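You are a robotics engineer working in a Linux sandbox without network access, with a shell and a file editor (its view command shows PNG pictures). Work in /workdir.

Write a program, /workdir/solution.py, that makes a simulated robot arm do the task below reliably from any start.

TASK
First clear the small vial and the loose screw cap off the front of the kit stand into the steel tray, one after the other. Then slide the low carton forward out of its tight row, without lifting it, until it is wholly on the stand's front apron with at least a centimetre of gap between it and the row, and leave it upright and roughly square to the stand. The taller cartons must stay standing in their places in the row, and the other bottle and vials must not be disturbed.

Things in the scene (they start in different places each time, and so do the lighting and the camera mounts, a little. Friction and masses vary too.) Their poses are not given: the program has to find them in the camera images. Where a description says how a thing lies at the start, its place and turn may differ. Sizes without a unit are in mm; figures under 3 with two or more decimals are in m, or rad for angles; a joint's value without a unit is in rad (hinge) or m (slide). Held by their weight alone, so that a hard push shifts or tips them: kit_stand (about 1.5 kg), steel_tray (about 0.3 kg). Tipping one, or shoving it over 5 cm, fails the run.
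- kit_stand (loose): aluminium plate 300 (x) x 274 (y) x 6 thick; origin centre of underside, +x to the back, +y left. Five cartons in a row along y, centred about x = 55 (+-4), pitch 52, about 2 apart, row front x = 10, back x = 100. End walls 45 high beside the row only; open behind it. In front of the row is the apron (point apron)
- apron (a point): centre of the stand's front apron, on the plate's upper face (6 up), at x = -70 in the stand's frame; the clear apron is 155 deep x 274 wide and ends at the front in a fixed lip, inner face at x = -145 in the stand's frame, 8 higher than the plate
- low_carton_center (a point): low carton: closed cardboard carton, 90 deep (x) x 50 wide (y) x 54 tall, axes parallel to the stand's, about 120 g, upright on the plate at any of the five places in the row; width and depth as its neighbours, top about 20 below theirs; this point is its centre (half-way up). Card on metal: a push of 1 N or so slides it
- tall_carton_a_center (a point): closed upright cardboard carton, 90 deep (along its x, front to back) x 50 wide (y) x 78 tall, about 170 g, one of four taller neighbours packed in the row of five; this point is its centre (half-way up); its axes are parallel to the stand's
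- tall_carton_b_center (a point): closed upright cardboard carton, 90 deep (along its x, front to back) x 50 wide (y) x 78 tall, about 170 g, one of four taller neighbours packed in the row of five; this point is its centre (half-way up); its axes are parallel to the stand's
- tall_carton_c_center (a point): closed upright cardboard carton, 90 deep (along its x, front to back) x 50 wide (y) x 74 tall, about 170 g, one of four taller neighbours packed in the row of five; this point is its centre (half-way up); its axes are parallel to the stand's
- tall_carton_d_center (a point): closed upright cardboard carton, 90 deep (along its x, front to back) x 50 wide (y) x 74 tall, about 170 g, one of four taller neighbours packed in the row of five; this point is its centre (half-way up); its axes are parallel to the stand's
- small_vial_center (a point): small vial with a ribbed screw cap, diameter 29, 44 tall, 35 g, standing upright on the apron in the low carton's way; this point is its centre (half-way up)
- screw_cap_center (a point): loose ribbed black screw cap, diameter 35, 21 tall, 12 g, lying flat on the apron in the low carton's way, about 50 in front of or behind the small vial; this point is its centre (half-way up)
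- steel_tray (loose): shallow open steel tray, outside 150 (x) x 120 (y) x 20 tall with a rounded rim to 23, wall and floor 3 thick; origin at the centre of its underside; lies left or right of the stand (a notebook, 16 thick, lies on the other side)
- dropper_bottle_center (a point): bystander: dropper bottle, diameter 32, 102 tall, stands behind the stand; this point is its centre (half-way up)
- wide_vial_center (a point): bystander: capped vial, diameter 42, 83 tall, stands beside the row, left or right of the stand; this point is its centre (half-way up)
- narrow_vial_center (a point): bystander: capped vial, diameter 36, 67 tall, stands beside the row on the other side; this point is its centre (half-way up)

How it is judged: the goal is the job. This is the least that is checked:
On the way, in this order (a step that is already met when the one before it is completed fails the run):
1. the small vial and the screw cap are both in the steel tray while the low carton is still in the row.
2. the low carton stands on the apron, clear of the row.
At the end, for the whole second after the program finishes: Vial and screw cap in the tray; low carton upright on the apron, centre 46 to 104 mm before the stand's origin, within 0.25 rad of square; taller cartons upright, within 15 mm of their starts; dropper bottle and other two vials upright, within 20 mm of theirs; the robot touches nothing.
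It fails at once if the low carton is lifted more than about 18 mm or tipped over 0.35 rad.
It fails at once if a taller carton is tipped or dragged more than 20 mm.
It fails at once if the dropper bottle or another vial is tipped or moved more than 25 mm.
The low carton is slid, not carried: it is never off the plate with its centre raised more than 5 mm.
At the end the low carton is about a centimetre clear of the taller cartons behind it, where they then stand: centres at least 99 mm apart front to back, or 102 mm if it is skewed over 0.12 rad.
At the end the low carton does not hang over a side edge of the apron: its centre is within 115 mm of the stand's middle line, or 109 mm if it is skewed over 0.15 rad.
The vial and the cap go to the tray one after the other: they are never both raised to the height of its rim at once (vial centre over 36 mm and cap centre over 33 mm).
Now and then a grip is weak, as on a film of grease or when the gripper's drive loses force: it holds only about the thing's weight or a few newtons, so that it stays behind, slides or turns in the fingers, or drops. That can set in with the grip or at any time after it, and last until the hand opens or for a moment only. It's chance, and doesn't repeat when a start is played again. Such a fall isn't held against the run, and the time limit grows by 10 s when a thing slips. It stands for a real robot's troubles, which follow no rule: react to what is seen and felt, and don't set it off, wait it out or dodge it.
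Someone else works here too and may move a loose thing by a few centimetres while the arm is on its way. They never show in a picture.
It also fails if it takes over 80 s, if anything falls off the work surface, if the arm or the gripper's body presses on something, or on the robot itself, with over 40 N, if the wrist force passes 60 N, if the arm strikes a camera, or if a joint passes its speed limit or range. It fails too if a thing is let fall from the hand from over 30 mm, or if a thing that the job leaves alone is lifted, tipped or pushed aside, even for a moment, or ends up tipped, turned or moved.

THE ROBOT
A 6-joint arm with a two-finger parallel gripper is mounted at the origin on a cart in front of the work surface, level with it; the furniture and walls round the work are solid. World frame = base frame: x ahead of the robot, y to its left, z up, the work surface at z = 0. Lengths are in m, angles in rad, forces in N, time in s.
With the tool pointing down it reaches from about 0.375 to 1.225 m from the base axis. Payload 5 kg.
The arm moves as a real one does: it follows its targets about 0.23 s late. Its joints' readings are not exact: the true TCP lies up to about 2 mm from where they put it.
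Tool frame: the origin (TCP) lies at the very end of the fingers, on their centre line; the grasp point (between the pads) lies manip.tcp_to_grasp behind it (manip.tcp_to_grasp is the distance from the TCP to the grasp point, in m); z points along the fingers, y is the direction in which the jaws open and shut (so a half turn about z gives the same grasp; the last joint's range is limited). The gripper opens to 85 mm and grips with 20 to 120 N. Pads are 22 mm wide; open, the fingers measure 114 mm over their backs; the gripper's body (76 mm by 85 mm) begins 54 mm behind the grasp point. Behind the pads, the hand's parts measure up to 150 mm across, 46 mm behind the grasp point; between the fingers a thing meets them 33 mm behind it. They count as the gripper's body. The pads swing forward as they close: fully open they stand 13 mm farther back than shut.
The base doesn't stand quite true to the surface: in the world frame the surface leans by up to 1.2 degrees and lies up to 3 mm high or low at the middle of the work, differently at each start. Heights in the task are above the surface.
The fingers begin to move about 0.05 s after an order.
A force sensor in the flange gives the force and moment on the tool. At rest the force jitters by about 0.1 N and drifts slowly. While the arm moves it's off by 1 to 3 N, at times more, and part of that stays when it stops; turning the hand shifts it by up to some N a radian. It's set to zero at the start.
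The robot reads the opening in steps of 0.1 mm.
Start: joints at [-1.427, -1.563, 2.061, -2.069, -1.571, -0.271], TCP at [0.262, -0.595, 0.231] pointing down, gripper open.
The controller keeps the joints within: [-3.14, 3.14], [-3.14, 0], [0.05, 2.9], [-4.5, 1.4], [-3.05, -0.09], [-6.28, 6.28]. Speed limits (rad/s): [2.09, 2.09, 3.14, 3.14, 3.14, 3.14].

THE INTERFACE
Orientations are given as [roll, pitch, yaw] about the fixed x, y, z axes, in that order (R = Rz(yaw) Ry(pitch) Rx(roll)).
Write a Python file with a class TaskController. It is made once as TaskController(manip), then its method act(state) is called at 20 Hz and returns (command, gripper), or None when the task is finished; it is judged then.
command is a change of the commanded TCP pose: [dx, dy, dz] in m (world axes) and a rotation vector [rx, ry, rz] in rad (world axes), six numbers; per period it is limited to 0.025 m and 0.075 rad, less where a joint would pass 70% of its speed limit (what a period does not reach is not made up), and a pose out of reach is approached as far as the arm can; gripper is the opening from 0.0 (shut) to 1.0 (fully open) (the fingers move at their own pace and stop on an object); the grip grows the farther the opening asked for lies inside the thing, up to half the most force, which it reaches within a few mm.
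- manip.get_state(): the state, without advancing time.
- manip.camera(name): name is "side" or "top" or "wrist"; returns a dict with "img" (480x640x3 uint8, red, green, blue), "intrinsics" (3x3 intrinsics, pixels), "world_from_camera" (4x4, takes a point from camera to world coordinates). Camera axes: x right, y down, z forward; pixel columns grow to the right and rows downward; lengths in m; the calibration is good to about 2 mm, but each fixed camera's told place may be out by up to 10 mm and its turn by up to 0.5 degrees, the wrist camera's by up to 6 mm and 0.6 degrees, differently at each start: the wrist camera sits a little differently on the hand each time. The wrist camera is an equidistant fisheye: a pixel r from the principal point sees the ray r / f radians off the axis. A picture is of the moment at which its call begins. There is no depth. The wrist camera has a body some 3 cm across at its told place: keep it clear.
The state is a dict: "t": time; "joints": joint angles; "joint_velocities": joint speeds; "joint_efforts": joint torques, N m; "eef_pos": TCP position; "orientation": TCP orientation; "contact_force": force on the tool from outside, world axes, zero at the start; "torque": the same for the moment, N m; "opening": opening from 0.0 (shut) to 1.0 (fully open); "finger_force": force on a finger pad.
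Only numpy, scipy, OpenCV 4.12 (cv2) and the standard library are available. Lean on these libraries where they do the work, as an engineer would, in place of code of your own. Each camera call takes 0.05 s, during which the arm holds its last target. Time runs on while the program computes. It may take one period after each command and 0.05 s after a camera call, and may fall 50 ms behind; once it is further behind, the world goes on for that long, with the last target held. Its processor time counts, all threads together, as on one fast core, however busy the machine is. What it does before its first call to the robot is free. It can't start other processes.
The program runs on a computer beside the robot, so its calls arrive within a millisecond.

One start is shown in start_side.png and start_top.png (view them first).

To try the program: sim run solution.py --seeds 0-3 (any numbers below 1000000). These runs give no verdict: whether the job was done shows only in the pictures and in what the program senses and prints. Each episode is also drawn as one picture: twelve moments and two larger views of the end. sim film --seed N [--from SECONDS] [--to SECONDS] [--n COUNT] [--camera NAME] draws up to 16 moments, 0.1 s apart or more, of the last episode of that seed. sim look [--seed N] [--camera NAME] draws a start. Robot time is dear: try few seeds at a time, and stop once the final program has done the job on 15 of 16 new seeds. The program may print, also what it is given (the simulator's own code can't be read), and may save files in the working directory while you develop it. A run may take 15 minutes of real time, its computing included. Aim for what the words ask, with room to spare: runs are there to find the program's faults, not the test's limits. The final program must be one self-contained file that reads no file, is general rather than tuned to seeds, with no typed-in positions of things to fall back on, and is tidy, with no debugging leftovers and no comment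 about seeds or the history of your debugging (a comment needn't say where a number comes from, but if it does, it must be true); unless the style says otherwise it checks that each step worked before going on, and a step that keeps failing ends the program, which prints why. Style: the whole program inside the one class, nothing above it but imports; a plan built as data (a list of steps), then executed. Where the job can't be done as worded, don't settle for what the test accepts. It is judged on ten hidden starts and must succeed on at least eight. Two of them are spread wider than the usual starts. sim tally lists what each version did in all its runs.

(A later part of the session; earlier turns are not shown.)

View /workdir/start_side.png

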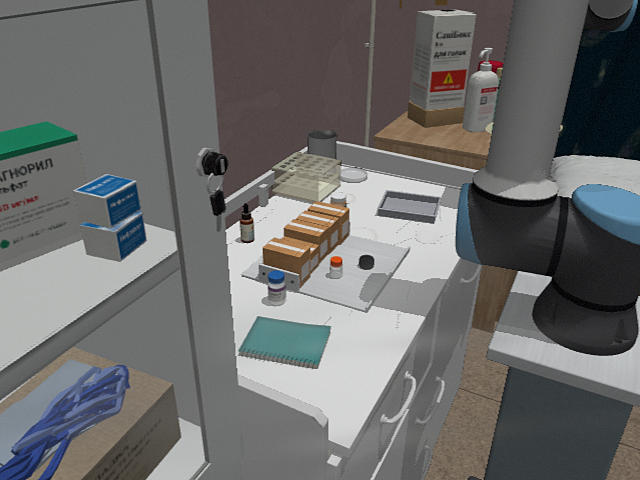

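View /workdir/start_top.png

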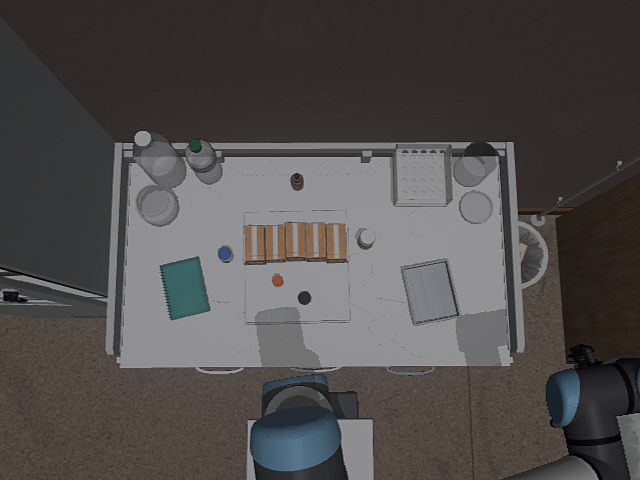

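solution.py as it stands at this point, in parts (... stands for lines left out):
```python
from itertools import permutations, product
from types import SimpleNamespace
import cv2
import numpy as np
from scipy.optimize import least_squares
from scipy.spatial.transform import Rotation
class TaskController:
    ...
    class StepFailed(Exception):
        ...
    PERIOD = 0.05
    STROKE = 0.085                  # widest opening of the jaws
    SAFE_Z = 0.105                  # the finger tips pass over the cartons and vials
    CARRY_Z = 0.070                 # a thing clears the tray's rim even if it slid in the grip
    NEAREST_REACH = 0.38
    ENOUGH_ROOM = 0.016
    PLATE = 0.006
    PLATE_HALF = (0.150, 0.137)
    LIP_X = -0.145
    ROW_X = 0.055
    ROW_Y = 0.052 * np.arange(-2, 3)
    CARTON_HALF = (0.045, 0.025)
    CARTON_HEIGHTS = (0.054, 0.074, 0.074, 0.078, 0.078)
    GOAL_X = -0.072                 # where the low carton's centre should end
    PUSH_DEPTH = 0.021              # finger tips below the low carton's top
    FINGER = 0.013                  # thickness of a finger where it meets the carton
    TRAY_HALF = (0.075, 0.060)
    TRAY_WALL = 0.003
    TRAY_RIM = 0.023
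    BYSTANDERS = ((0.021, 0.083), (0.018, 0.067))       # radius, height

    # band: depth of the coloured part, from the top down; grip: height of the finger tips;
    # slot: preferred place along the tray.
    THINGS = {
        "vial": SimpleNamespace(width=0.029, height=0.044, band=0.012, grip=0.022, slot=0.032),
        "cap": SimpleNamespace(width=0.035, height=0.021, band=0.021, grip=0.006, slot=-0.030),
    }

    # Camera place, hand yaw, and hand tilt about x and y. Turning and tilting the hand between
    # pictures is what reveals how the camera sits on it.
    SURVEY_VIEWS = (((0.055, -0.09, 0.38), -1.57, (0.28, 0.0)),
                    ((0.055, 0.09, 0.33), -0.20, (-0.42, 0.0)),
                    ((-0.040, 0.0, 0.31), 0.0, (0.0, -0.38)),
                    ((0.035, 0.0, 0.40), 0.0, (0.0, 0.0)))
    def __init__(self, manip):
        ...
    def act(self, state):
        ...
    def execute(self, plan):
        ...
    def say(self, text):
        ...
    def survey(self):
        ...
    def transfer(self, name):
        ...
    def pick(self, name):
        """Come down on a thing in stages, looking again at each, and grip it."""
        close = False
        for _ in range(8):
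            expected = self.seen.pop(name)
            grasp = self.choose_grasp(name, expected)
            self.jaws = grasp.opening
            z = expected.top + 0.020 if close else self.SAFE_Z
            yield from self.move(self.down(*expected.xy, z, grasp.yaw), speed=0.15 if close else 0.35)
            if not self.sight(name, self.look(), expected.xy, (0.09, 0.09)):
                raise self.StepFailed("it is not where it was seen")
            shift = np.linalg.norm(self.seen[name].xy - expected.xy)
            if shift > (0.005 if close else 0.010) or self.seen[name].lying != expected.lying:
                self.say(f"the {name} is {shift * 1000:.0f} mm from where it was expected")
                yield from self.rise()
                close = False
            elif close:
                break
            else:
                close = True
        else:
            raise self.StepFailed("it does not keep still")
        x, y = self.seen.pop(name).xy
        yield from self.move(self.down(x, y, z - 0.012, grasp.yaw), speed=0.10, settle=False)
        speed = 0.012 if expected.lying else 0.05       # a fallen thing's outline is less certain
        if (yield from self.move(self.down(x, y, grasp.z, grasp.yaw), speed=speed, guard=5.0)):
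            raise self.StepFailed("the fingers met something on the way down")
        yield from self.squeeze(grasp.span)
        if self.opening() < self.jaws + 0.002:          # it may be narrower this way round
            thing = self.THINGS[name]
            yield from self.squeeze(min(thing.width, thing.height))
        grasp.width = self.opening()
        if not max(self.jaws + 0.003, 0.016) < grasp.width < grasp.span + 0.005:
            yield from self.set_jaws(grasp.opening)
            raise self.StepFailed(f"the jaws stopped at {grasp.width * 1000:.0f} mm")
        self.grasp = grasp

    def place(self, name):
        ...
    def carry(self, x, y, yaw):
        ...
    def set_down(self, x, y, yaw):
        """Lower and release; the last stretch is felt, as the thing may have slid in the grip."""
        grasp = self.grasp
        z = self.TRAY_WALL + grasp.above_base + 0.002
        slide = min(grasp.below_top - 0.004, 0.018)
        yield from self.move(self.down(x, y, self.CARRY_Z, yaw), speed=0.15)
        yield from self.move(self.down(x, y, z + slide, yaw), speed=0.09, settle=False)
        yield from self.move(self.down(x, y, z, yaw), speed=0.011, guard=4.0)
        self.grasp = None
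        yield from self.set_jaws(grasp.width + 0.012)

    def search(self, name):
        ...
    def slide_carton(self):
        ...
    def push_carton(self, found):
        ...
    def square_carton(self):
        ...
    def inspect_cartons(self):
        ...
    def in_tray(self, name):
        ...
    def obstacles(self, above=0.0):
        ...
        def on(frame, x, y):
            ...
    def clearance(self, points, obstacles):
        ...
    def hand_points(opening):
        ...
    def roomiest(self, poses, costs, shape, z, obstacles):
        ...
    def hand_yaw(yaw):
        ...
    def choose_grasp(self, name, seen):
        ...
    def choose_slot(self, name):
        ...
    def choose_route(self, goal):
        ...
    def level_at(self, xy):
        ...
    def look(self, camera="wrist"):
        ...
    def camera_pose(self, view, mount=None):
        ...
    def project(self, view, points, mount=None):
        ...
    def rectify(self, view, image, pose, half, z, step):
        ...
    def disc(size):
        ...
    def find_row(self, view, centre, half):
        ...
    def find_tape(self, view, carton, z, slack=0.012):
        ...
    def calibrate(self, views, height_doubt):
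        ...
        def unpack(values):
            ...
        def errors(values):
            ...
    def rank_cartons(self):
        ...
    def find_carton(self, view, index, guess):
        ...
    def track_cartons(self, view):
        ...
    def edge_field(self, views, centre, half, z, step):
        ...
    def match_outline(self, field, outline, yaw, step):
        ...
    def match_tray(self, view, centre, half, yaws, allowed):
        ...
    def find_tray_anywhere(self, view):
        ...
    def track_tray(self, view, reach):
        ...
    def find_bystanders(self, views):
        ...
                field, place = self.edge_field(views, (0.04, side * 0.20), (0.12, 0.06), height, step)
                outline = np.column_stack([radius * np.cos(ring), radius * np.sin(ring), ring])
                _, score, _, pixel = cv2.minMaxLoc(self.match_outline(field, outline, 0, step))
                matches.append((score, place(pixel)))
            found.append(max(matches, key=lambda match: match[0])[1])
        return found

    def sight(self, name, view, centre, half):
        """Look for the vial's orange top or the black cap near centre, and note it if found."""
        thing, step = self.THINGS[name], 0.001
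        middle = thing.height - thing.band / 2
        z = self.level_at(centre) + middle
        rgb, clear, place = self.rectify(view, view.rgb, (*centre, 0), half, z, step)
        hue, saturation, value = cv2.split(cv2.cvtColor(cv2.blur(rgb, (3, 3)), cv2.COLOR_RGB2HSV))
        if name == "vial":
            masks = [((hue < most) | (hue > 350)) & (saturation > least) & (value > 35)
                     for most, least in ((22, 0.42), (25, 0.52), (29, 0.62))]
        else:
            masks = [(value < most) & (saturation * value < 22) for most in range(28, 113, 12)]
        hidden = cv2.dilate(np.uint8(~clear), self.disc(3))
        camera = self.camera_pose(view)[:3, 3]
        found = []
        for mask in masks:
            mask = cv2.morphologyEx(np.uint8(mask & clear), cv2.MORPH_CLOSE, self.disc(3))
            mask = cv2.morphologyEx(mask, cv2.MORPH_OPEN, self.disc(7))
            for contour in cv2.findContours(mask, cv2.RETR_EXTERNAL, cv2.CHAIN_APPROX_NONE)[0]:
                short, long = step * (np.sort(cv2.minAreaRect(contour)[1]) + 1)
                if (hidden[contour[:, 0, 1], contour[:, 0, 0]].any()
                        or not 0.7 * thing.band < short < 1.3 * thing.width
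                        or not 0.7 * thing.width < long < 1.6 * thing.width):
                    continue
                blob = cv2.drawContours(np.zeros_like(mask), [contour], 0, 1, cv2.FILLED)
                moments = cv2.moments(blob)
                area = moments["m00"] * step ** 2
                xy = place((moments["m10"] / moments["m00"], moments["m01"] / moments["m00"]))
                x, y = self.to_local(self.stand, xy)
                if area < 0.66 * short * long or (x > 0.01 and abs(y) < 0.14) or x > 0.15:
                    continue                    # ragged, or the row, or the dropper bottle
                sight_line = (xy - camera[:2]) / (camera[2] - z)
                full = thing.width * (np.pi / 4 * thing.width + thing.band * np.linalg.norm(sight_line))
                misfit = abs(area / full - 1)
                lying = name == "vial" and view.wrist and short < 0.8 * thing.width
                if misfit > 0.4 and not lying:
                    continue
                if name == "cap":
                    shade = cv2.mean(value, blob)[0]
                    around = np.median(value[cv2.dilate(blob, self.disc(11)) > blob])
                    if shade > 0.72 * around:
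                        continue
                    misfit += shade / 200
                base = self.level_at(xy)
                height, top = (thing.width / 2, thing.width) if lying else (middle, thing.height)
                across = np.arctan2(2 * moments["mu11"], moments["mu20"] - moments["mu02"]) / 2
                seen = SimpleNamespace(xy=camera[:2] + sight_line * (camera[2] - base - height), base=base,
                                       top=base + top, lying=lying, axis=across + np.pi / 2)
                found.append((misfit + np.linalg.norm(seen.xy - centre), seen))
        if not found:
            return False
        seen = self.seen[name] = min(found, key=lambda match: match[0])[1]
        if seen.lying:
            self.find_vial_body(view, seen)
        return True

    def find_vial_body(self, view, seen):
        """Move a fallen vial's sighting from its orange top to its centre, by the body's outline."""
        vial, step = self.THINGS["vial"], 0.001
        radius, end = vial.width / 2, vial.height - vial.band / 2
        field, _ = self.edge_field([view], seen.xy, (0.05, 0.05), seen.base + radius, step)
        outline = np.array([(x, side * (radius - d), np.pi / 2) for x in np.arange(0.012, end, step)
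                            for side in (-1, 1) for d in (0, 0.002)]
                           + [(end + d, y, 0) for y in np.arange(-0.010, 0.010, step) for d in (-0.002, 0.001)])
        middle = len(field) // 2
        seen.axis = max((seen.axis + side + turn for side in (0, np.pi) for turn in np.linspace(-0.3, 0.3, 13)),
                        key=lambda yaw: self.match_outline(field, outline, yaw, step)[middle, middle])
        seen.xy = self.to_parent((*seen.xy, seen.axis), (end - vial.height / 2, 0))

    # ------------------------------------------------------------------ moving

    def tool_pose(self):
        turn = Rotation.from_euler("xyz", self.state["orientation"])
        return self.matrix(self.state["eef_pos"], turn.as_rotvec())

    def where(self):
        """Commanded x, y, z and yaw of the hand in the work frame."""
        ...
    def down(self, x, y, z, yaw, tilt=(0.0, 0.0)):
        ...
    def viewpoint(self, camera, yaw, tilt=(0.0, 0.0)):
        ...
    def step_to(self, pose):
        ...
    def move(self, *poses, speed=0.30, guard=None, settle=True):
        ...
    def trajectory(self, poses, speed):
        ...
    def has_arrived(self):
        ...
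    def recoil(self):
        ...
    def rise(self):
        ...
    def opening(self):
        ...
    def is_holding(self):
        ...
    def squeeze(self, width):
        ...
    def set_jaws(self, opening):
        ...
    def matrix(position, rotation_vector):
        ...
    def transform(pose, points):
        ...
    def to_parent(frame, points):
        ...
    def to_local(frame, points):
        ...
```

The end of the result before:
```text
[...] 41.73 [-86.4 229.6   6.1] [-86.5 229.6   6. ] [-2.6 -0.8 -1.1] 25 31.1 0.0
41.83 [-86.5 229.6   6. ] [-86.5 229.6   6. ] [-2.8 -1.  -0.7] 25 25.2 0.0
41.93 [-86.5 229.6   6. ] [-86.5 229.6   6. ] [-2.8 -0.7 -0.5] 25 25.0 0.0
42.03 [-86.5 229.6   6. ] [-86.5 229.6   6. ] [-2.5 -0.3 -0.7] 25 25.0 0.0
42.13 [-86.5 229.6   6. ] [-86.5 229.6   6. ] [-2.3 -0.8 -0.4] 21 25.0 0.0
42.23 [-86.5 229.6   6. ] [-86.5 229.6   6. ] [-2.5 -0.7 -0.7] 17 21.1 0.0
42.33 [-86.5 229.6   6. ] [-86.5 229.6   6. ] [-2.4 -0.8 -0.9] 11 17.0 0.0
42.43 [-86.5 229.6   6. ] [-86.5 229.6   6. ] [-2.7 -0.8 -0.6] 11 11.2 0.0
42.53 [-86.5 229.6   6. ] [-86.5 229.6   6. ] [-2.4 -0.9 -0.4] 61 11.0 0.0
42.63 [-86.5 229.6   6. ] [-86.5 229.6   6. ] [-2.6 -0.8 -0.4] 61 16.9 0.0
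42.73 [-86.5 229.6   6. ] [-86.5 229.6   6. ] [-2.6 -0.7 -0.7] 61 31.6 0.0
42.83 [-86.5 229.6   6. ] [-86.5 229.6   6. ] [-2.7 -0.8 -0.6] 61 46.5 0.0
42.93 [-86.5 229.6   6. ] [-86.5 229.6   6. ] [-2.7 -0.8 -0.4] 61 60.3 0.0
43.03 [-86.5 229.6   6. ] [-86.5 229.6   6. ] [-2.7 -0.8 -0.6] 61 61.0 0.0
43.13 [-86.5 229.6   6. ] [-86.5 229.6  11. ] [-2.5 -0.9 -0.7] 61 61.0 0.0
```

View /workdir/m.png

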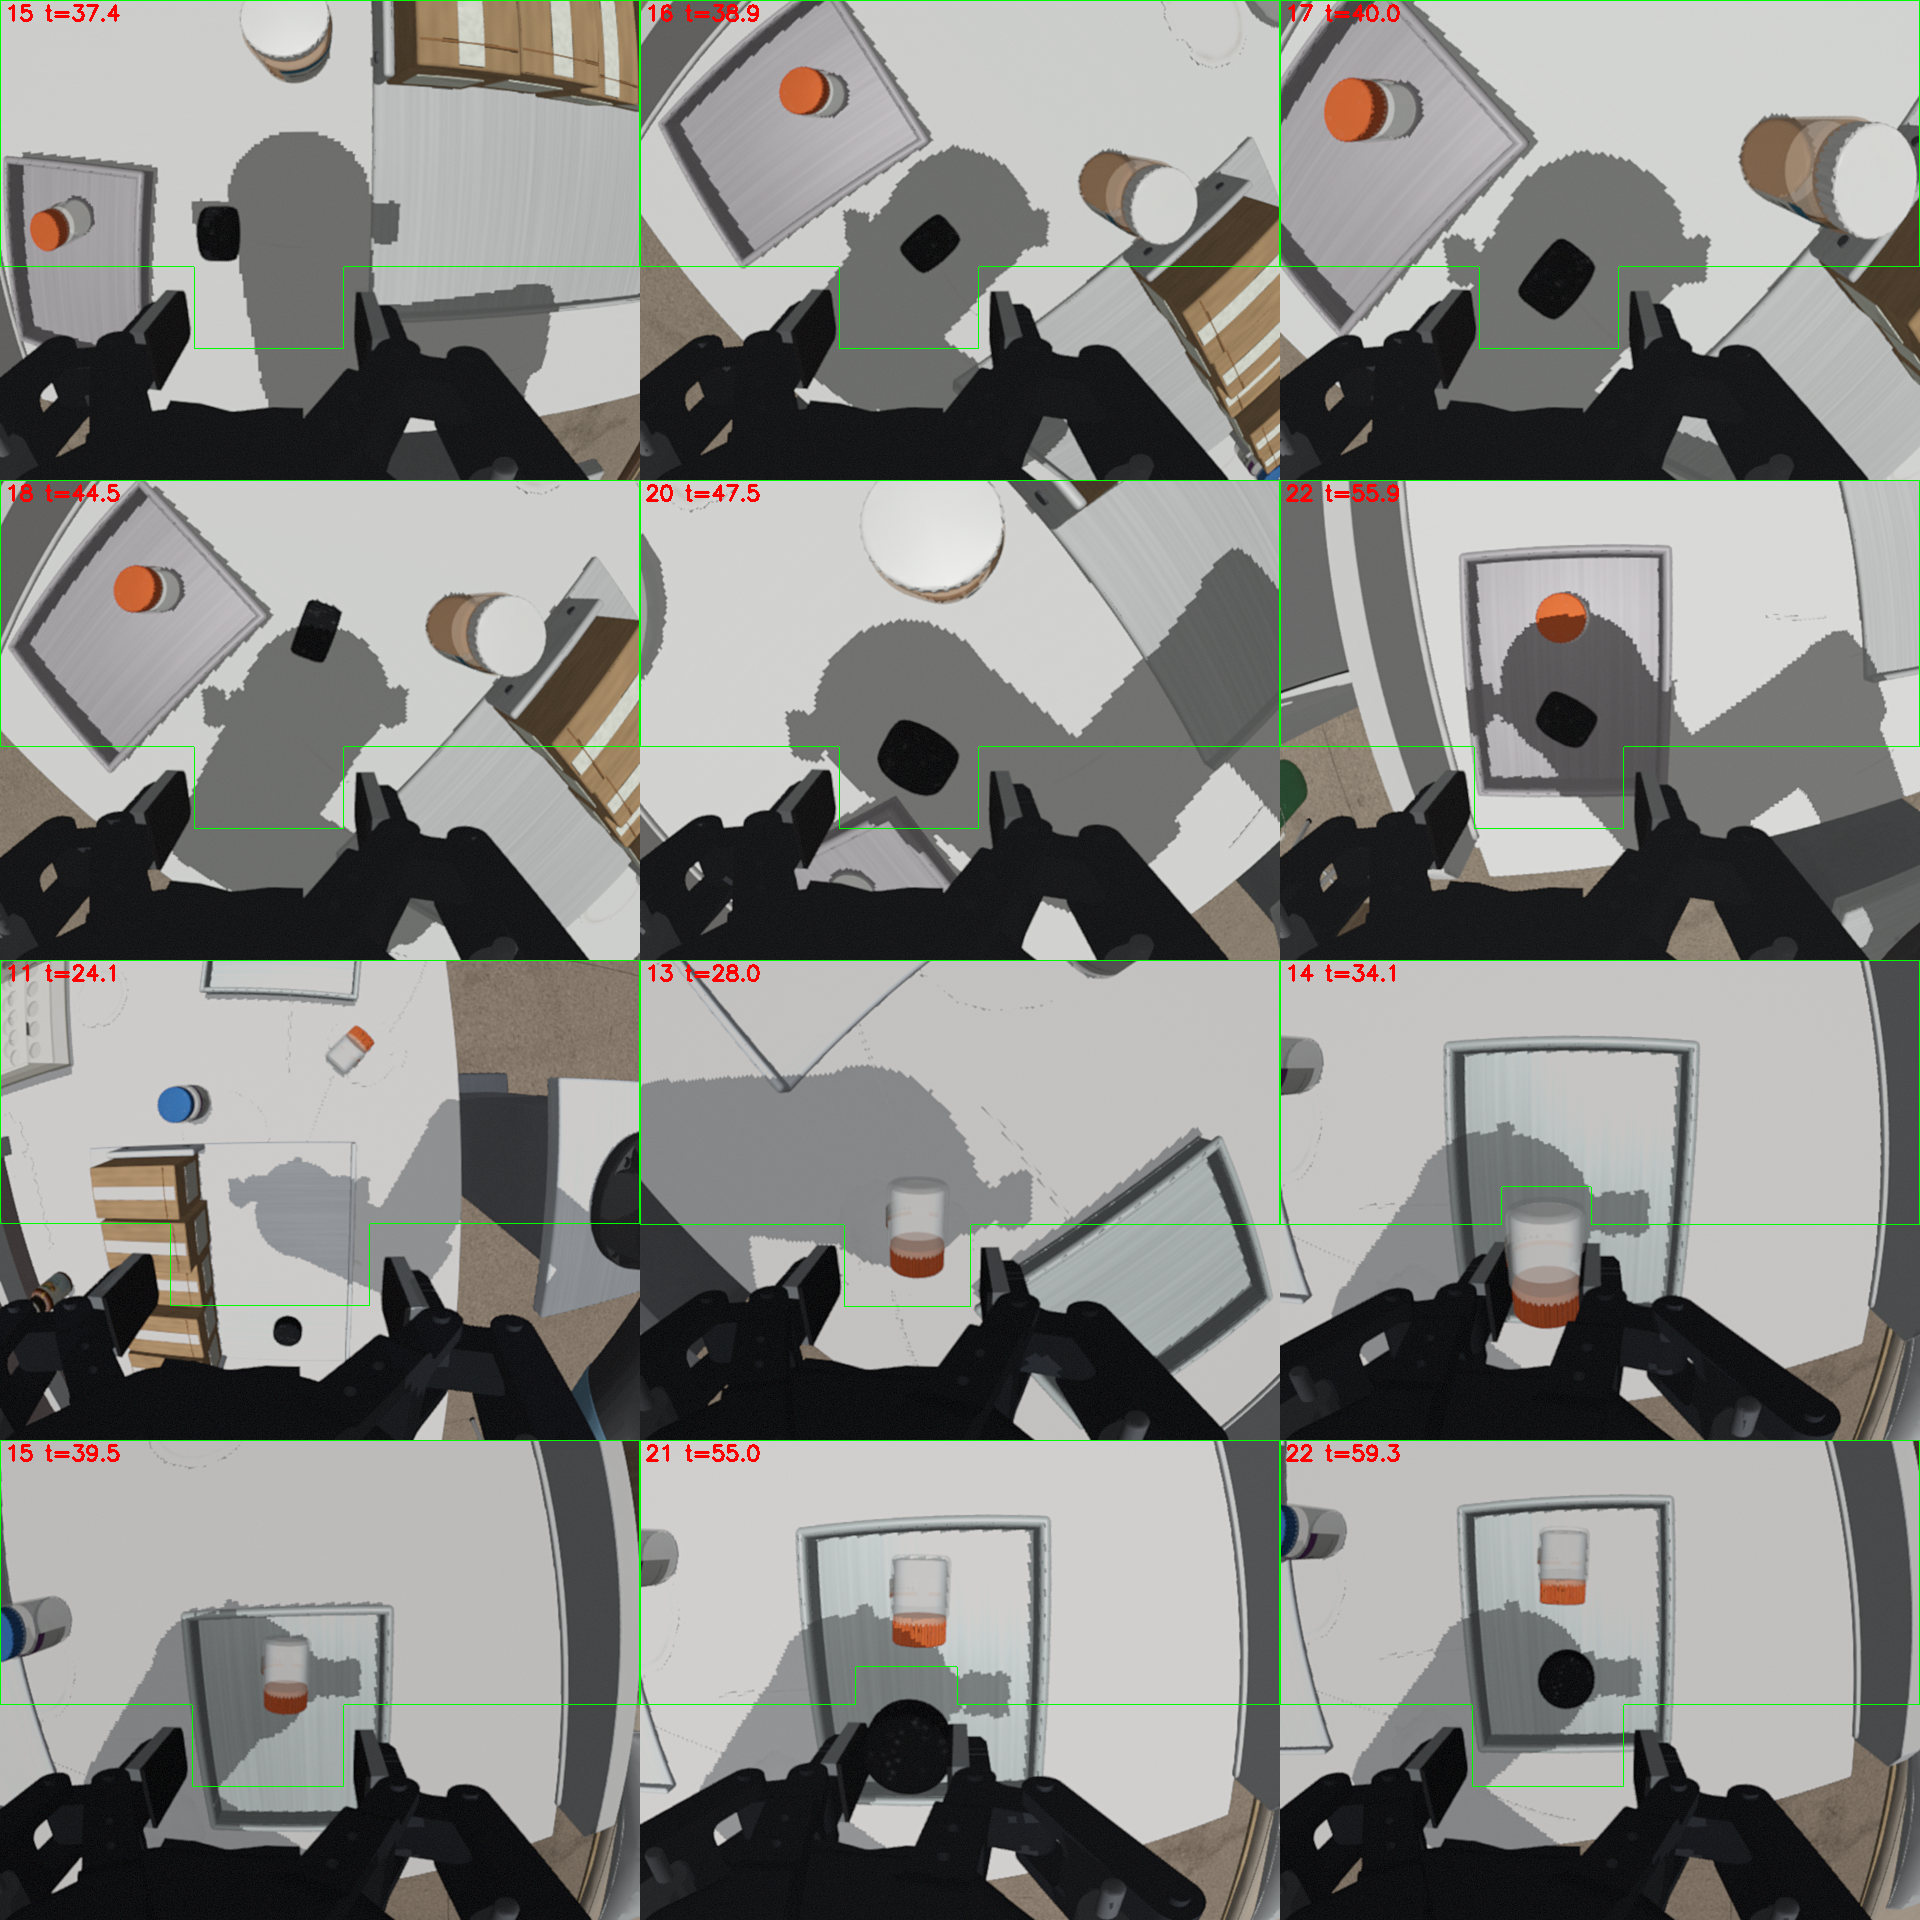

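```bash
cd /workdir; (sed -n 1,9p dev/edit1.py; cat <<'E'
rep('''        if self.opening() < self.jaws + 0.002:          # it may be narrower this way round
            thing = self.THINGS[name]
            yield from self.squeeze(min(thing.width, thing.height))
''','')
rep("if not max(self.jaws + 0.003, 0.016) < grasp.width < grasp.span + 0.005:","if abs(grasp.width - grasp.span) > 0.006:")
rep("slide = min(grasp.below_top - 0.004, 0.018)","slide = min(grasp.below_top - 0.002, 0.020)")
rep("z + slide, yaw), speed=0.09, settle=False)","z + slide, yaw), speed=0.15)")
rep("speed=0.011, guard=4.0","speed=0.010, guard=4.0")
method('sight','''
    def sight(self, name, view, centre, half):
        """Look for the vial's orange top or the black cap near centre, and note it if found."""
        thing, step = self.THINGS[name], 0.001
        z = self.level_at(centre) + thing.height - thing.band / 2
        rgb, clear, place = self.rectify(view, view.rgb, (*centre, 0), half, z, step)
        hue, saturation, value = cv2.split(cv2.cvtColor(cv2.blur(rgb, (3, 3)), cv2.COLOR_RGB2HSV))
        if name == "vial":
            masks = [((hue < most) | (hue > 350)) & (saturation > least) & (value > 35)
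                     for most, least in ((22, 0.42), (25, 0.52), (29, 0.62))]
        else:
            masks = [(value < most) & (saturation * value < 22) for most in range(28, 113, 12)]
        hidden = cv2.dilate(np.uint8(~clear), self.disc(3))
        found = []
        for mask in masks:
            mask = cv2.morphologyEx(np.uint8(mask & clear), cv2.MORPH_CLOSE, self.disc(3))
            mask = cv2.morphologyEx(mask, cv2.MORPH_OPEN, self.disc(7))
            for contour in cv2.findContours(mask, cv2.RETR_EXTERNAL, cv2.CHAIN_APPROX_NONE)[0]:
                pixels, moments = contour[:, 0], cv2.moments(contour)
                if (hidden[pixels[:, 1], pixels[:, 0]].any()
                        or not 0.2 < moments["m00"] * (step / thing.width) ** 2 < 2.0):
                    continue
                xy = place((moments["m10"] / moments["m00"], moments["m01"] / moments["m00"]))
                x, y = self.to_local(self.stand, xy)
                if x > 0.15 or (x > 0.01 and abs(y) < self.PLATE_HALF[1]):
                    continue                    # the dropper bottle, or the row
                seen, overlap = self.fit_cylinder(thing, view, place(pixels), xy, z)
                cost = np.linalg.norm(seen.xy - centre) - overlap
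                if name == "cap":               # a shadow of the same shape is paler
                    blob = cv2.drawContours(np.zeros_like(mask), [contour], 0, 1, cv2.FILLED)
                    shade = cv2.mean(value, blob)[0]
                    if shade > 0.72 * np.median(value[cv2.dilate(blob, self.disc(11)) > blob]):
                        continue
                    cost += shade / 200
                if overlap > 0.65:
                    found.append((cost, seen))
        if not found:
            return False
        seen = self.seen[name] = min(found, key=lambda match: match[0])[1]
        if name == "vial" and seen.lying:
            self.find_vial_body(view, seen)
        return True

    def fit_cylinder(self, thing, view, outline, middle, z):
        """Explain an outline, traced at height z, as a thing's coloured part, upright or lying.

        Returns the sighting and the share by which its silhouette and the outline overlap.
        """
        camera = self.camera_pose(view)[:3, 3]
        sight_line = (middle - camera[:2]) / (camera[2] - z)
        base = self.level_at(middle)
        traced = cv2.convexHull(np.float32(1000 * outline))
        ring = np.radians(np.arange(0, 360, 15))
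        cylinder = np.array([(thing.width / 2 * np.cos(a), thing.width / 2 * np.sin(a), end * thing.band / 2)
                             for a in ring for end in (-1, 1)])
        stances = [(False, 0.0)]
        if view.wrist:                          # the top camera is too far off to tell
            stances += [(True, axis) for axis in np.radians(np.arange(0, 180, 10))]
        fits = []
        for lying, axis in stances:
            height = base + (thing.width / 2 if lying else thing.height - thing.band / 2)
            xy = camera[:2] + sight_line * (camera[2] - height)
            turn = Rotation.from_euler("yz", (lying * np.pi / 2, axis))
            rays = turn.apply(cylinder) + (*xy, height) - camera
            silhouette = camera[:2] + rays[:, :2] * (z - camera[2]) / rays[:, 2:]
            silhouette = cv2.convexHull(np.float32(1000 * silhouette))
            common = cv2.intersectConvexConvex(traced, silhouette)[0]
            overlap = common / (cv2.contourArea(traced) + cv2.contourArea(silhouette) - common)
            top = base + (thing.width if lying else thing.height)
            fits.append((SimpleNamespace(xy=xy, base=base, top=top, lying=lying, axis=axis), overlap))
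        return max(fits, key=lambda fit: fit[1] - 0.03 * fit[0].lying)
''')
open('solution.py','w').write(s)
E
) > dev/edit3.py; python3 dev/edit3.py
cat > dev/off7.py <<'E'
import sys,glob,pickle,time,numpy as np,cv2
sys.path.insert(0,'.')
from solution import TaskController as TC
np.set_printoptions(precision=0,suppress=True,linewidth=200)
class M:
    def get_state(s): return s.st
    def camera(s,n): return s.c
for f in sorted(glob.glob('data/r_*')):
    V,tr=pickle.load(open(f,'rb')); m=M(); m.st=V[0]['state']; t=TC(m); print(f)
    fc=TC.fit_cylinder
    def fit(*a):
        r=fc(t,*a); r[0].ov=r[1]; return r
    t.fit_cylinder=fit
    for n in t.THINGS:
      out=[]
      for i,v in enumerate(V):
        if i<4: continue
        w=V[max(i,5)]; t.work,t.mount,t.tray,t.state=w['work'],w['mount'],w['tray'],v['state']; m.c=dict(img=v['img'],intrinsics=v['K'],world_from_camera=v['pose'])
        vw=t.look(); vw.clear=np.float32(v['clear']); c=t.transform(np.linalg.inv(t.work),v['state']['eef_pos'])[:2]
        if t.sight(n,vw,c,(.2,.2)): k=t.seen[n]; out.append(f"{i}:{k.xy[0]*1e3:.0f},{k.xy[1]*1e3:.0f}{' L%.1f'%k.axis if k.lying else ''}({k.ov:.2f})")
      print('  ',n,' '.join(out))
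E
python3 dev/off7.py
```

```text
data/r_0.2855_0.0074.pkl
   vial 4:-48,-3(0.71) 5:-41,-7 L5.9(0.76) 6:-43,-6 L5.9(0.79) 7:-41,-7 L5.9(0.75) 8:-41,-6 L6.0(0.76) 9:-43,-7 L5.9(0.79) 22:-38,-350 L-0.1(0.70)
   cap 4:-75,82(0.93) 16:-76,82(0.91) 17:-77,81(0.88) 18:-100,-4(0.91) 19:-100,-5(0.91) 20:-101,-5(0.89) 22:-107,-343(0.91)
data/r_0.2907_0.0080.pkl
   vial 4:-102,-31 L0.2(0.79) 5:-102,-30 L6.4(0.77) 6:-104,-33 L6.1(0.80) 8:-54,327 L0.1(0.77) 11:-61,326(0.76) 12:-61,326(0.76)
   cap 4:-41,-83(0.93) 5:-42,-84(0.93) 6:-42,-84(0.90) 9:-43,-83(0.89) 10:-44,-83(0.88) 12:-120,297(0.91)
data/r_0.2980_-0.0170.pkl
   vial 4:-65,-18(0.72) 5:-58,-19 L6.1(0.77) 6:-60,-19 L6.1(0.79) 7:-32,-34 L6.0(0.78) 8:-32,-34 L6.1(0.76) 9:-34,-34 L6.1(0.79) 12:-67,343 L5.9(0.77) 15:-75,350 L5.0(0.90) 16:-69,342 L5.3(0.80) 17:-74,347 L5.3(0.89) 18:-71,343 L5.2(0.83) 21:-74,346(0.74) 22:-74,346(0.74)
   cap 4:-98,68(0.88) 13:-99,68(0.91) 14:-100,68(0.90) 15:-83,232 L1.6(0.88) 16:-83,232 L1.6(0.92) 17:-84,231 L1.6(0.88) 18:-33,251 L1.9(0.92) 19:-33,251 L1.9(0.90) 20:-33,251 L1.9(0.87) 22:-134,357 L2.4(0.91)
data/r_0.2993_0.0141.pkl
   vial 4:-113,59 L3.1(0.79) 5:-114,56 L3.1(0.77) 6:-116,57 L3.1(0.80) 9:-56,346 L-0.2(0.76) 12:-64,349(0.74) 13:-64,349(0.75)
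   cap 4:-62,-16(0.89) 5:-63,-18(0.89) 6:-64,-18(0.87) 10:-63,-17(0.88) 11:-64,-17(0.87) 12:-66,316 L3.0(0.82) 13:-126,334(0.86)
data/r_0.3044_-0.0416.pkl
   vial 4:-74,-35 L3.2(0.72) 5:-76,-24 L2.8(0.79) 6:-77,-23 L2.8(0.83) 8:-86,246 L2.8(0.78) 11:-56,232 L5.6(0.75) 12:-63,237(0.69)
   cap 9:-113,-113(0.88) 10:-114,-113(0.87) 12:-129,236(0.88)
data/r_0.3046_-0.0243.pkl
   vial 5:-104,-104 L5.9(0.76) 6:-105,-104 L5.9(0.78) 9:-19,463 L5.8(0.76) 12:-26,466(0.71) 13:-26,466(0.71)
   cap 4:-60,-111 L0.3(0.83) 5:-62,-113(0.88) 6:-63,-113(0.88) 10:-63,-114(0.85) 11:-64,-113(0.88) 13:-90,470(0.90)
data/r_0.3098_-0.0302.pkl
   vial 4:-65,-88 L0.8(0.79) 5:-63,-96 L6.0(0.77) 6:-65,-95 L6.0(0.79) 9:90,-422 L0.2(0.76) 12:82,-424(0.77) 13:83,-424(0.77)
   cap 4:-106,-28 L1.0(0.84) 10:-110,-29(0.88) 11:-111,-29(0.87) 13:20,-437(0.86)
data/r_0.3152_0.0258.pkl
   vial 4:-66,-79 L0.8(0.77) 5:-68,-93 L5.2(0.77) 6:-84,-64 L2.1(0.81) 9:-99,-297 L6.4(0.77) 12:-107,-300(0.74) 13:-106,-300(0.75)
   cap 4:-72,-20(0.89) 5:-54,-61 L3.0(0.77) 6:13,-154 L2.8(0.78) 9:-89,-275 L3.0(0.76) 10:-73,-20(0.87) 11:-74,-21(0.85) 12:-91,-274 L2.8(0.85) 13:-170,-299(0.88) 14:16,-157(0.82)
data/r_0.3335_0.0201.pkl
   vial 5:-85,-98 L5.7(0.77) 6:-87,-97 L5.7(0.81) 8:-13,-342(0.77) 11:-13,-341(0.77) 12:-12,-341(0.77)
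   cap 4:-106,-15(0.94) 9:-108,-15(0.90) 10:-109,-15(0.87) 12:-74,-324(0.91)
data/r_0.3476_0.0052.pkl
   vial 4:-75,-86 L0.7(0.78) 5:-74,-90 L6.2(0.79) 6:-76,-91 L6.1(0.81) 8:-74,-429 L6.2(0.77) 11:-82,-428(0.74) 12:-81,-428(0.74)
   cap 4:-66,34(0.93) 5:-66,30 L3.0(0.84) 9:-68,34(0.92) 10:-69,34(0.90) 12:-145,-428(0.91)
data/r_0.3523_0.0037.pkl
   vial 4:-91,-2 L-0.1(0.76) 5:-92,-2 L6.0(0.78) 6:-95,-4 L5.9(0.80) 8:-89,-362 L6.0(0.78) 11:-96,-360(0.74) 12:-96,-361(0.77)
   cap 4:-52,-41(0.90) 5:-52,-42(0.91) 6:-53,-42(0.89) 9:-54,-41(0.91) 10:-54,-41(0.88) 12:-158,-338(0.88)
```

```bash
cd /workdir; python3 - <<'E'
s=open('dev/off7.py').read()
s=s[:s.index("for f in sorted")]+'''
from types import SimpleNamespace as NS
D={'vial':[],'cap':[]}
for f in sorted(glob.glob('data/r_*')):
    V,tr=pickle.load(open(f,'rb')); m=M(); m.st=V[0]['state']; t=TC(m)
    for n in t.THINGS:
      for i,v in enumerate(V):
        if i<4: continue
        w=V[max(i,5)]; t.work,t.mount,t.tray,t.state=w['work'],w['mount'],w['tray'],v['state']; m.c=dict(img=v['img'],intrinsics=v['K'],world_from_camera=v['pose'])
        vw=t.look(); vw.clear=np.float32(v['clear']); c=t.transform(np.linalg.inv(t.work),v['state']['eef_pos'])[:2]
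        def fit(th,view,o,mid,z):
            r=TC.fit_cylinder(t,th,view,o,mid,z); r[0].a=(o,mid,z); r[0].ov=r[1]; return r[0],max(r[1],.66) if n=='vial' else r[1]
        t.fit_cylinder=fit
        if t.sight(n,vw,c,(.2,.2)):
            k=t.seen[n]; D[n].append((t,vw,k.a))
            if n=='cap':
                p=t.project(vw,np.r_[k.xy,k.base+.012]).round().astype(int); val=v['img'].max(2); r=60 if v['state']['eef_pos'][2]<.15 else 35
                print((int(np.median(val[p[1]-6:p[1]+6,p[0]-6:p[0]+6])),int(np.median(val[max(p[1]-r,0):p[1]+r,max(p[0]-r,0):p[0]+r])),int(np.median(val[:250])),round(k.ov,2)),end=' ')
print()
for n,ws,bs,h in (('vial',(23,24,25,26,27),(8,10,12,14),44),('cap',(31,32,33,34,35),(15,18,21),21)):
    for w in ws:
        for b in bs:
            R=[TC.fit_cylinder(t,NS(width=w/1e3,band=b/1e3,height=h/1e3),vw,*a) for t,vw,a in D[n][::2]]
            print(n,w,b,round(np.median([r[1] for r in R]),3),sum(r[0].lying for r in R),len(R))
'''
open('dev/off8.py','w').write(s)
E
python3 dev/off8.py
```

```text
(16, 131, 188, 0.93) (17, 138, 194, 0.91) (17, 137, 195, 0.88) (15, 130, 185, 0.91) (16, 130, 186, 0.91) (16, 132, 189, 0.89) (17, 113, 193, 0.91) (24, 113, 163, 0.93) (25, 114, 164, 0.93) (26, 117, 167, 0.9) (27, 125, 172, 0.89) (30, 129, 178, 0.88) (25, 151, 185, 0.91) (16, 89, 187, 0.88) (18, 93, 184, 0.91) (19, 99, 191, 0.9) (17, 112, 185, 0.88) (18, 110, 204, 0.92) (18, 115, 210, 0.88) (17, 113, 186, 0.92) (17, 114, 187, 0.9) (17, 113, 209, 0.87) (19, 89, 196, 0.91) (25, 158, 164, 0.89) (24, 165, 166, 0.89) (25, 116, 171, 0.87) (24, 167, 167, 0.88) (27, 177, 177, 0.87) (104, 156, 186, 0.82) (29, 157, 168, 0.86) (42, 146, 164, 0.88) (35, 104, 168, 0.87) (46, 124, 184, 0.88) (28, 187, 187, 0.83) (30, 188, 188, 0.88) (29, 187, 187, 0.88) (27, 165, 195, 0.85) (25, 138, 200, 0.88) (26, 160, 191, 0.9) (21, 155, 158, 0.84) (23, 161, 160, 0.88) (13, 143, 168, 0.87) (26, 152, 189, 0.86) (44, 146, 150, 0.89) (94, 154, 156, 0.77) (104, 131, 155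, 0.78) (88, 136, 174, 0.76) (44, 155, 154, 0.87) (40, 156, 160, 0.85) (103, 138, 184, 0.85) (44, 153, 165, 0.88) (104, 127, 158, 0.82) (24, 150, 144, 0.94) (26, 158, 133, 0.9) (29, 162, 133, 0.87) (24, 126, 168, 0.91) (43, 120, 179, 0.93) (31, 186, 186, 0.84) (39, 125, 187, 0.92) (35, 128, 192, 0.9) (45, 147, 207, 0.91) (63, 159, 168, 0.9) (60, 162, 163, 0.91) (60, 165, 167, 0.89) (40, 114, 170, 0.91) (25, 107, 174, 0.88) (37, 87, 191, 0.88) 
vial 23 8 0.872 3 38
vial 23 10 0.893 3 38
vial 23 12 0.902 4 38
vial 23 14 0.897 4 38
vial 24 8 0.931 3 38
vial 24 10 0.936 4 38
vial 24 12 0.926 4 38
vial 24 14 0.915 4 38
vial 25 8 0.95 4 38
vial 25 10 0.938 4 38
vial 25 12 0.92 5 38
vial 25 14 0.899 7 38
vial 26 8 0.901 4 38
vial 26 10 0.884 5 38
vial 26 12 0.864 7 38
vial 26 14 0.855 11 38
vial 27 8 0.839 4 38
vial 27 10 0.824 6 38
vial 27 12 0.811 10 38
vial 27 14 0.826 19 38
cap 31 15 0.836 2 34
cap 31 18 0.851 4 34
cap 31 21 0.865 6 34
cap 32 15 0.885 2 34
cap 32 18 0.893 7 34
cap 32 21 0.89 7 34
cap 33 15 0.92 2 34
cap 33 18 0.915 7 34
cap 33 21 0.909 7 34
cap 34 15 0.932 4 34
cap 34 18 0.922 7 34
cap 34 21 0.91 7 34
cap 35 15 0.917 6 34
cap 35 18 0.902 7 34
cap 35 21 0.886 7 34
```

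```bash
cd /workdir; (sed -n 1,9p dev/edit1.py; cat <<'E'
rep('''    # band: depth of the coloured part, from the top down; grip: height of the finger tips;
    # slot: preferred place along the tray.''','''    # mark, band: diameter and depth of the coloured part, as it shows in pictures;
    # grip: height of the finger tips; slot: preferred place along the tray.''')
rep("band=0.012, grip=0.022, slot=0.032","mark=0.0245, band=0.010,\n                                grip=0.022, slot=0.032")
rep("band=0.021, grip=0.006, slot=-0.030","mark=0.0335, band=0.018,\n                               grip=0.006, slot=-0.030")
rep('''np.array([(thing.width / 2 * np.cos(a), thing.width / 2 * np.sin(a), end * thing.band / 2)
                             for a in ring for end in (-1, 1)])''','''np.array([(thing.mark * np.cos(a), thing.mark * np.sin(a), end * thing.band)
                             for a in ring for end in (-1, 1)]) / 2''')
rep("(step / thing.width) ** 2","(step / thing.mark) ** 2")
rep('''                    if shade > 0.72 * np.median(value[cv2.dilate(blob, self.disc(11)) > blob]):''',
'''                    around = np.median(value[cv2.dilate(blob, self.disc(11)) > blob])
                    if shade > min(0.72 * around, 0.5 * np.percentile(view.rgb[::8, ::8], 85)):''')
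rep("if overlap > 0.65:","if overlap > 0.70:")
open('solution.py','w').write(s)
E
) > dev/edit4.py; python3 dev/edit4.py; python3 dev/off7.py
```

```text
data/r_0.2855_0.0074.pkl
   vial 4:-47,-3(0.96) 5:-48,-3(0.95) 6:-48,-3(0.95) 7:-48,-4(0.95) 8:-48,-4(0.95) 9:-48,-4(0.94) 11:-141,-230 L0.8(0.76) 21:-39,-350 L6.1(0.84) 22:-37,-350 L6.2(0.89)
   cap 4:-74,82(0.95) 16:-75,81(0.93) 17:-76,81(0.91) 18:-100,-5(0.93) 19:-100,-5(0.92) 20:-100,-5(0.91) 22:-107,-343(0.93)
data/r_0.2907_0.0080.pkl
   vial 4:-109,-33(0.95) 5:-109,-33(0.94) 6:-110,-33(0.95) 8:-61,325(0.95) 11:-61,325(0.95) 12:-61,326(0.95)
   cap 4:-41,-83(0.96) 5:-42,-83(0.93) 6:-42,-84(0.92) 9:-42,-83(0.93) 10:-43,-83(0.91) 12:-119,297(0.93)
data/r_0.2980_-0.0170.pkl
   vial 4:-64,-18(0.96) 5:-65,-19(0.96) 6:-65,-19(0.95) 7:-39,-34(0.95) 8:-39,-34(0.95) 9:-40,-34(0.95) 12:-74,346(0.95) 15:-73,345(0.95) 16:-73,346(0.95) 17:-73,345(0.93) 18:-73,346(0.95) 21:-74,346(0.95) 22:-74,346(0.96)
   cap 4:-97,67(0.95) 13:-99,68(0.93) 14:-99,68(0.91) 15:-83,232 L1.6(0.92) 16:-83,232 L1.6(0.90) 17:-84,231 L1.6(0.88) 18:-32,251 L1.9(0.91) 19:-33,251 L1.9(0.92) 20:-33,251 L1.9(0.89) 22:-134,357 L2.4(0.92)
data/r_0.2993_0.0141.pkl
   vial 4:-88,54(0.96) 5:-89,54(0.94) 6:-89,54(0.95) 9:-63,349(0.95) 12:-64,349(0.95) 13:-64,349(0.95)
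   cap 4:-62,-16(0.95) 5:-63,-17(0.93) 6:-64,-17(0.91) 10:-63,-17(0.93) 11:-64,-17(0.91) 13:-126,334(0.93)
data/r_0.3044_-0.0416.pkl
   vial 4:-52,-32(0.94) 5:-52,-32(0.92) 6:-52,-32(0.94) 8:-63,237(0.94) 11:-64,237(0.95) 12:-63,237(0.95)
   cap 9:-113,-114(0.91) 10:-113,-113(0.91) 12:-128,236(0.92)
data/r_0.3046_-0.0243.pkl
   vial 5:-111,-101(0.95) 6:-111,-101(0.94) 9:-26,466(0.95) 12:-26,466(0.95) 13:-26,466(0.95)
   cap 4:-61,-113(0.93) 5:-62,-113(0.92) 6:-63,-113(0.92) 10:-62,-114(0.92) 11:-63,-113(0.92) 13:-90,470(0.92)
data/r_0.3098_-0.0302.pkl
   vial 4:-68,-92(0.95) 5:-69,-93(0.95) 6:-70,-93(0.95) 9:83,-424(0.95) 12:82,-424(0.95) 13:83,-424(0.96)
   cap 4:-108,-29(0.92) 10:-110,-29(0.92) 11:-111,-29(0.91) 13:20,-437(0.91)
data/r_0.3152_0.0258.pkl
   vial 4:-69,-85(0.96) 5:-71,-86(0.95) 6:-71,-86(0.94) 9:-106,-301(0.95) 12:-106,-301(0.94) 13:-106,-301(0.95)
   cap 4:-72,-20(0.92) 10:-73,-21(0.93) 11:-74,-21(0.91) 13:-170,-300(0.92)
data/r_0.3335_0.0201.pkl
   vial 5:-90,-92(0.95) 6:-91,-92(0.95) 8:-13,-342(0.95) 11:-13,-341(0.94) 12:-12,-341(0.95)
   cap 4:-105,-15(0.96) 9:-107,-15(0.93) 10:-108,-15(0.90) 12:-73,-324(0.93)
data/r_0.3476_0.0052.pkl
   vial 4:-80,-90(0.94) 5:-82,-91(0.95) 6:-82,-91(0.95) 8:-82,-429(0.95) 11:-82,-429(0.95) 12:-81,-428(0.95)
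   cap 4:-66,34(0.94) 5:-68,34(0.92) 9:-68,34(0.93) 10:-69,34(0.91) 12:-145,-428(0.94)
data/r_0.3523_0.0037.pkl
   vial 4:-98,-1(0.96) 5:-99,-1(0.94) 6:-99,-1(0.95) 8:-96,-361(0.95) 11:-96,-361(0.94) 12:-96,-361(0.95)
   cap 4:-51,-41(0.93) 5:-52,-42(0.94) 6:-53,-42(0.92) 9:-53,-41(0.93) 10:-53,-42(0.91) 12:-157,-338(0.93)
```

```bash
cd /workdir; sed -i 's/if overlap > 0.70:/if overlap > (0.70 if name == "cap" else 0.50):/' solution.py; python3 dev/off7.py | grep vial; python3 - <<'E'
import pickle,cv2,numpy as np
V,_=pickle.load(open('data/r_0.2855_0.0074.pkl','rb'))
hsv=cv2.cvtColor(cv2.blur(V[13]['img'].astype(np.float32),(3,3)),cv2.COLOR_RGB2HSV)
np.set_printoptions(precision=2,suppress=True,linewidth=200)
print(hsv[268:322:3,277].T)
E
```

```text
   vial 4:-47,-3(0.96) 5:-48,-3(0.95) 6:-48,-3(0.95) 7:-48,-4(0.95) 8:-48,-4(0.95) 9:-48,-4(0.94) 11:-141,-230 L0.8(0.76) 12:-144,-231 L0.9(0.58) 13:-145,-231 L0.9(0.54) 15:-42,-349 L-0.1(0.61) 21:-39,-350 L6.1(0.84) 22:-37,-350 L6.2(0.89)
   vial 4:-109,-33(0.95) 5:-109,-33(0.94) 6:-110,-33(0.95) 8:-61,325(0.95) 11:-61,325(0.95) 12:-61,326(0.95)
   vial 4:-64,-18(0.96) 5:-65,-19(0.96) 6:-65,-19(0.95) 7:-39,-34(0.95) 8:-39,-34(0.95) 9:-40,-34(0.95) 12:-74,346(0.95) 15:-73,345(0.95) 16:-73,346(0.95) 17:-73,345(0.93) 18:-73,346(0.95) 21:-74,346(0.95) 22:-74,346(0.96)
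   vial 4:-88,54(0.96) 5:-89,54(0.94) 6:-89,54(0.95) 9:-63,349(0.95) 12:-64,349(0.95) 13:-64,349(0.95)
   vial 4:-52,-32(0.94) 5:-52,-32(0.92) 6:-52,-32(0.94) 8:-63,237(0.94) 11:-64,237(0.95) 12:-63,237(0.95)
   vial 5:-111,-101(0.95) 6:-111,-101(0.94) 9:-26,466(0.95) 12:-26,466(0.95) 13:-26,466(0.95)
   vial 4:-68,-92(0.95) 5:-69,-93(0.95) 6:-70,-93(0.95) 9:83,-424(0.95) 12:82,-424(0.95) 13:83,-424(0.96)
   vial 4:-69,-85(0.96) 5:-71,-86(0.95) 6:-71,-86(0.94) 9:-106,-301(0.95) 12:-106,-301(0.94) 13:-106,-301(0.95)
   vial 5:-90,-92(0.95) 6:-91,-92(0.95) 8:-13,-342(0.95) 11:-13,-341(0.94) 12:-12,-341(0.95)
   vial 4:-80,-90(0.94) 5:-82,-91(0.95) 6:-82,-91(0.95) 8:-82,-429(0.95) 11:-82,-429(0.95) 12:-81,-428(0.95)
   vial 4:-98,-1(0.96) 5:-99,-1(0.94) 6:-99,-1(0.95) 8:-96,-361(0.95) 11:-96,-361(0.94) 12:-96,-361(0.95)
[[ 35.    21.56  17.74  17.41  17.53  17.9   17.68  18.52  18.24  19.    17.32  16.95  17.01  17.18  17.11  16.8   15.46  16.  ]
 [  0.01   0.04   0.11   0.11   0.16   0.25   0.24   0.24   0.3    0.32   0.47   0.79   0.8    0.8    0.8    0.79   0.7    0.05]
 [186.78 178.78 165.56 166.11 152.44 137.56 137.56 137.78 152.33 159.56 139.78 120.33 120.11 118.89 117.78 118.   119.44 181.78]]
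```

```bash
cd /workdir; sed -i 's/if overlap > (0.70 if name == "cap" else 0.50):/if overlap > (0.70 if name == "cap" else 0.55):/; s/in ((22, 0.42), (25, 0.52), (29, 0.62))/in ((22, 0.19), (22, 0.42), (25, 0.52), (29, 0.62))/' solution.py; python3 dev/off7.py | grep vial | cut -c1-260
cat > dev/inj2.py <<'E'

_B=TaskController
class TaskController(_B):
    done=set()
    def carry(s,x,y,yaw):
        g=s.grasp; name='cap' if 'vial' in s.seen else 'vial'
        if name not in s.done:
            s.done.add(name); p=s.where(); q=np.array(DROP[name][0]); tilt=DROP[name][1]
            yield from s.move(s.down(*q,.06,p[3],tilt),speed=.18)
            s.grasp=None; j=s.jaws; yield from s.set_jaws(.05); yield from s.move(s.down(*q,.10,p[3],tilt),speed=.18); s.jaws=j
            yield from s.move(s.down(*q,.09,p[3]),speed=.18); s.grasp=g
        yield from super().carry(x,y,yaw)
    def push_carton(s,f):
        yield from super().push_carton(f)
        if 'push' not in s.done:
            s.done.add('push'); y=f.y+.019; yaw=-np.pi/2
            yield from s.move(s.down(-.008,y,.105,yaw)); yield from s.move(s.down(-.008,y,.039,yaw),speed=.1); yield from s.move(s.down(-.027,y+.012,.039,yaw),speed=.05)
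            yield from s.move(s.down(-.015,y+.012,.039,yaw),speed=.05); yield from s.rise()
    def inspect_cartons(s):
        r=yield from super().inspect_cartons(); print(r); return r
E
(cat solution.py dev/rec.py dev/inj2.py; echo "DROP=dict(vial=((-.045,-.03),(.95,0)),cap=((-.09,.0),(.95,0)))") > dev/run.py; sim run dev/run.py --seeds 1 > o.txt; grep -v "view 4\|^    \[[0-9].*mount" o.txt
```

```text
   vial 4:-47,-3(0.96) 5:-48,-3(0.95) 6:-48,-3(0.95) 7:-48,-4(0.95) 8:-48,-4(0.95) 9:-48,-4(0.94) 11:-141,-229 L0.8(0.83) 12:-140,-229 L0.8(0.88) 13:-142,-230 L0.8(0.88) 15:-38,-350 L6.2(0.83) 21:-39,-350 L6.1(0.84) 22:-37,-350 L6.2(0.89)
   vial 4:-109,-33(0.95) 5:-109,-33(0.94) 6:-110,-33(0.95) 8:-61,325(0.95) 11:-61,325(0.95) 12:-61,326(0.95)
   vial 4:-64,-18(0.96) 5:-65,-19(0.96) 6:-65,-19(0.95) 7:-39,-34(0.95) 8:-39,-34(0.95) 9:-40,-34(0.95) 12:-74,346(0.95) 15:-73,345(0.95) 16:-73,346(0.95) 17:-73,345(0.93) 18:-73,346(0.95) 21:-74,346(0.95) 22:-74,346(0.96)
   vial 4:-88,54(0.96) 5:-89,54(0.94) 6:-89,54(0.95) 9:-63,349(0.95) 12:-64,349(0.95) 13:-64,349(0.95)
   vial 4:-52,-32(0.94) 5:-52,-32(0.92) 6:-52,-32(0.94) 8:-63,237(0.94) 11:-64,237(0.95) 12:-63,237(0.95)
   vial 5:-111,-101(0.95) 6:-111,-101(0.94) 9:-26,466(0.95) 12:-26,466(0.95) 13:-26,466(0.95)
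   vial 4:-68,-92(0.95) 5:-69,-93(0.95) 6:-70,-93(0.95) 9:83,-424(0.95) 12:82,-424(0.95) 13:83,-424(0.96)
   vial 4:-69,-85(0.96) 5:-71,-86(0.95) 6:-71,-86(0.94) 9:-106,-301(0.95) 12:-106,-301(0.94) 13:-106,-301(0.95)
   vial 5:-90,-92(0.95) 6:-91,-92(0.95) 8:-13,-342(0.95) 11:-13,-341(0.94) 12:-12,-341(0.95)
   vial 4:-80,-90(0.94) 5:-82,-91(0.95) 6:-82,-91(0.95) 8:-82,-429(0.95) 11:-82,-429(0.95) 12:-81,-428(0.95)
   vial 4:-98,-1(0.96) 5:-99,-1(0.94) 6:-99,-1(0.95) 8:-96,-361(0.95) 11:-96,-361(0.94) 12:-96,-361(0.95)
seed 1: stopped at 80.00 s: out of time (80.0 s, 1.72 s of it while the program computed)
  peaks (forces smoothed over 0.04 s; joint_speed as a share of its limit): {'wrist_N': 10.97, 'joint_speed': 0.52}
  printed:
       tray [-126.  -352.  -139.6] 0.68
    [  6.9 s] the low carton is number 1 from the right
    [  6.9 s] done: survey the scene
       grasp 0.0 0.029 0.028 0.055 room 0.019
       9.3 view 5 vial (array([-99.2,  -0.9]), False)
       grasp 0.0 0.029 0.028 0.055 room 0.0197
       10.2 view 6 vial (array([-99.4,  -0.8]), False)
       slot [32. -0.] 0.0 width 0.0267
    [ 17.2 s] could not put the vial in the tray: it slipped out of the fingers
       18.4 view 7 vial None
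       20.5 view 8 vial (array([-52.7,  29.2]), 4.49)
       grasp -0.22 0.044 0.012 0.07 room 0.0062
       22.5 view 9 vial (array([-51.9,  30.4]), 4.51)
       grasp -0.2 0.044 0.012 0.07 room 0.0069
       23.6 view 10 vial (array([-53. ,  31.3]), 4.46)
       slot [32. -0.] 0.0 width 0.0424
       tray [-128.  -356.  -139.6] 0.66
       slot [32. -0.] 0.0 width 0.0424
       37.1 view 12 vial (array([ -95.3, -360.9]), 4.54)
    [ 37.1 s] done: put the vial in the tray
       grasp 0.0 0.035 0.012 0.061 room 0.0172
       38.9 view 13 cap (array([-53.3, -43.7]), False)
       grasp 0.0 0.035 0.012 0.061 room 0.0193
       39.9 view 14 cap (array([-53.8, -43.8]), False)
       slot [-32.   0.] 0.0 width 0.032
    [ 46.9 s] could not put the cap in the tray: it slipped out of the fingers
       48.0 view 15 cap (array([-90.6,   7.8]), False)
       grasp 0.0 0.035 0.012 0.061 room 0.0434
       48.7 view 16 cap (array([-90.7,   7.8]), False)
       grasp 0.0 0.035 0.012 0.061 room 0.0433
       49.7 view 17 cap (array([-91.2,   7.9]), False)
       slot [-32.   0.] 0.0 width 0.032
       tray [-128.  -352.  -174.5] 0.66
       55.1 view 18 vial (array([ -95.2, -360.4]), 4.54)
       slot [-32.  -0.] -0.0 width 0.032
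       60.3 view 19 cap (array([-159.1, -346.4]), False)
    [ 60.3 s] done: put the cap in the tray
    namespace(x=np.float64(0.056), y=np.float64(-0.10393762299520118), skew=np.float64(-0.00021737070004354184), gap=np.float64(-0.09175331920065734), drift=np.float64(0.00022947806674813182), out=np.False_, tidy=np.True_)
    namespace(x=np.float64(-0.08049999999999999), y=np.float64(-0.10202928768622521), skew=np.float64(0.17428496698276083), gap=np.float64(0.03889604968825889), drift=np.float64(0.0018509962192208543), out=np.True_, tidy=np.False_)
seed 1 drawn, picture: /workdir/pics/film_25_1.png
1 run
```

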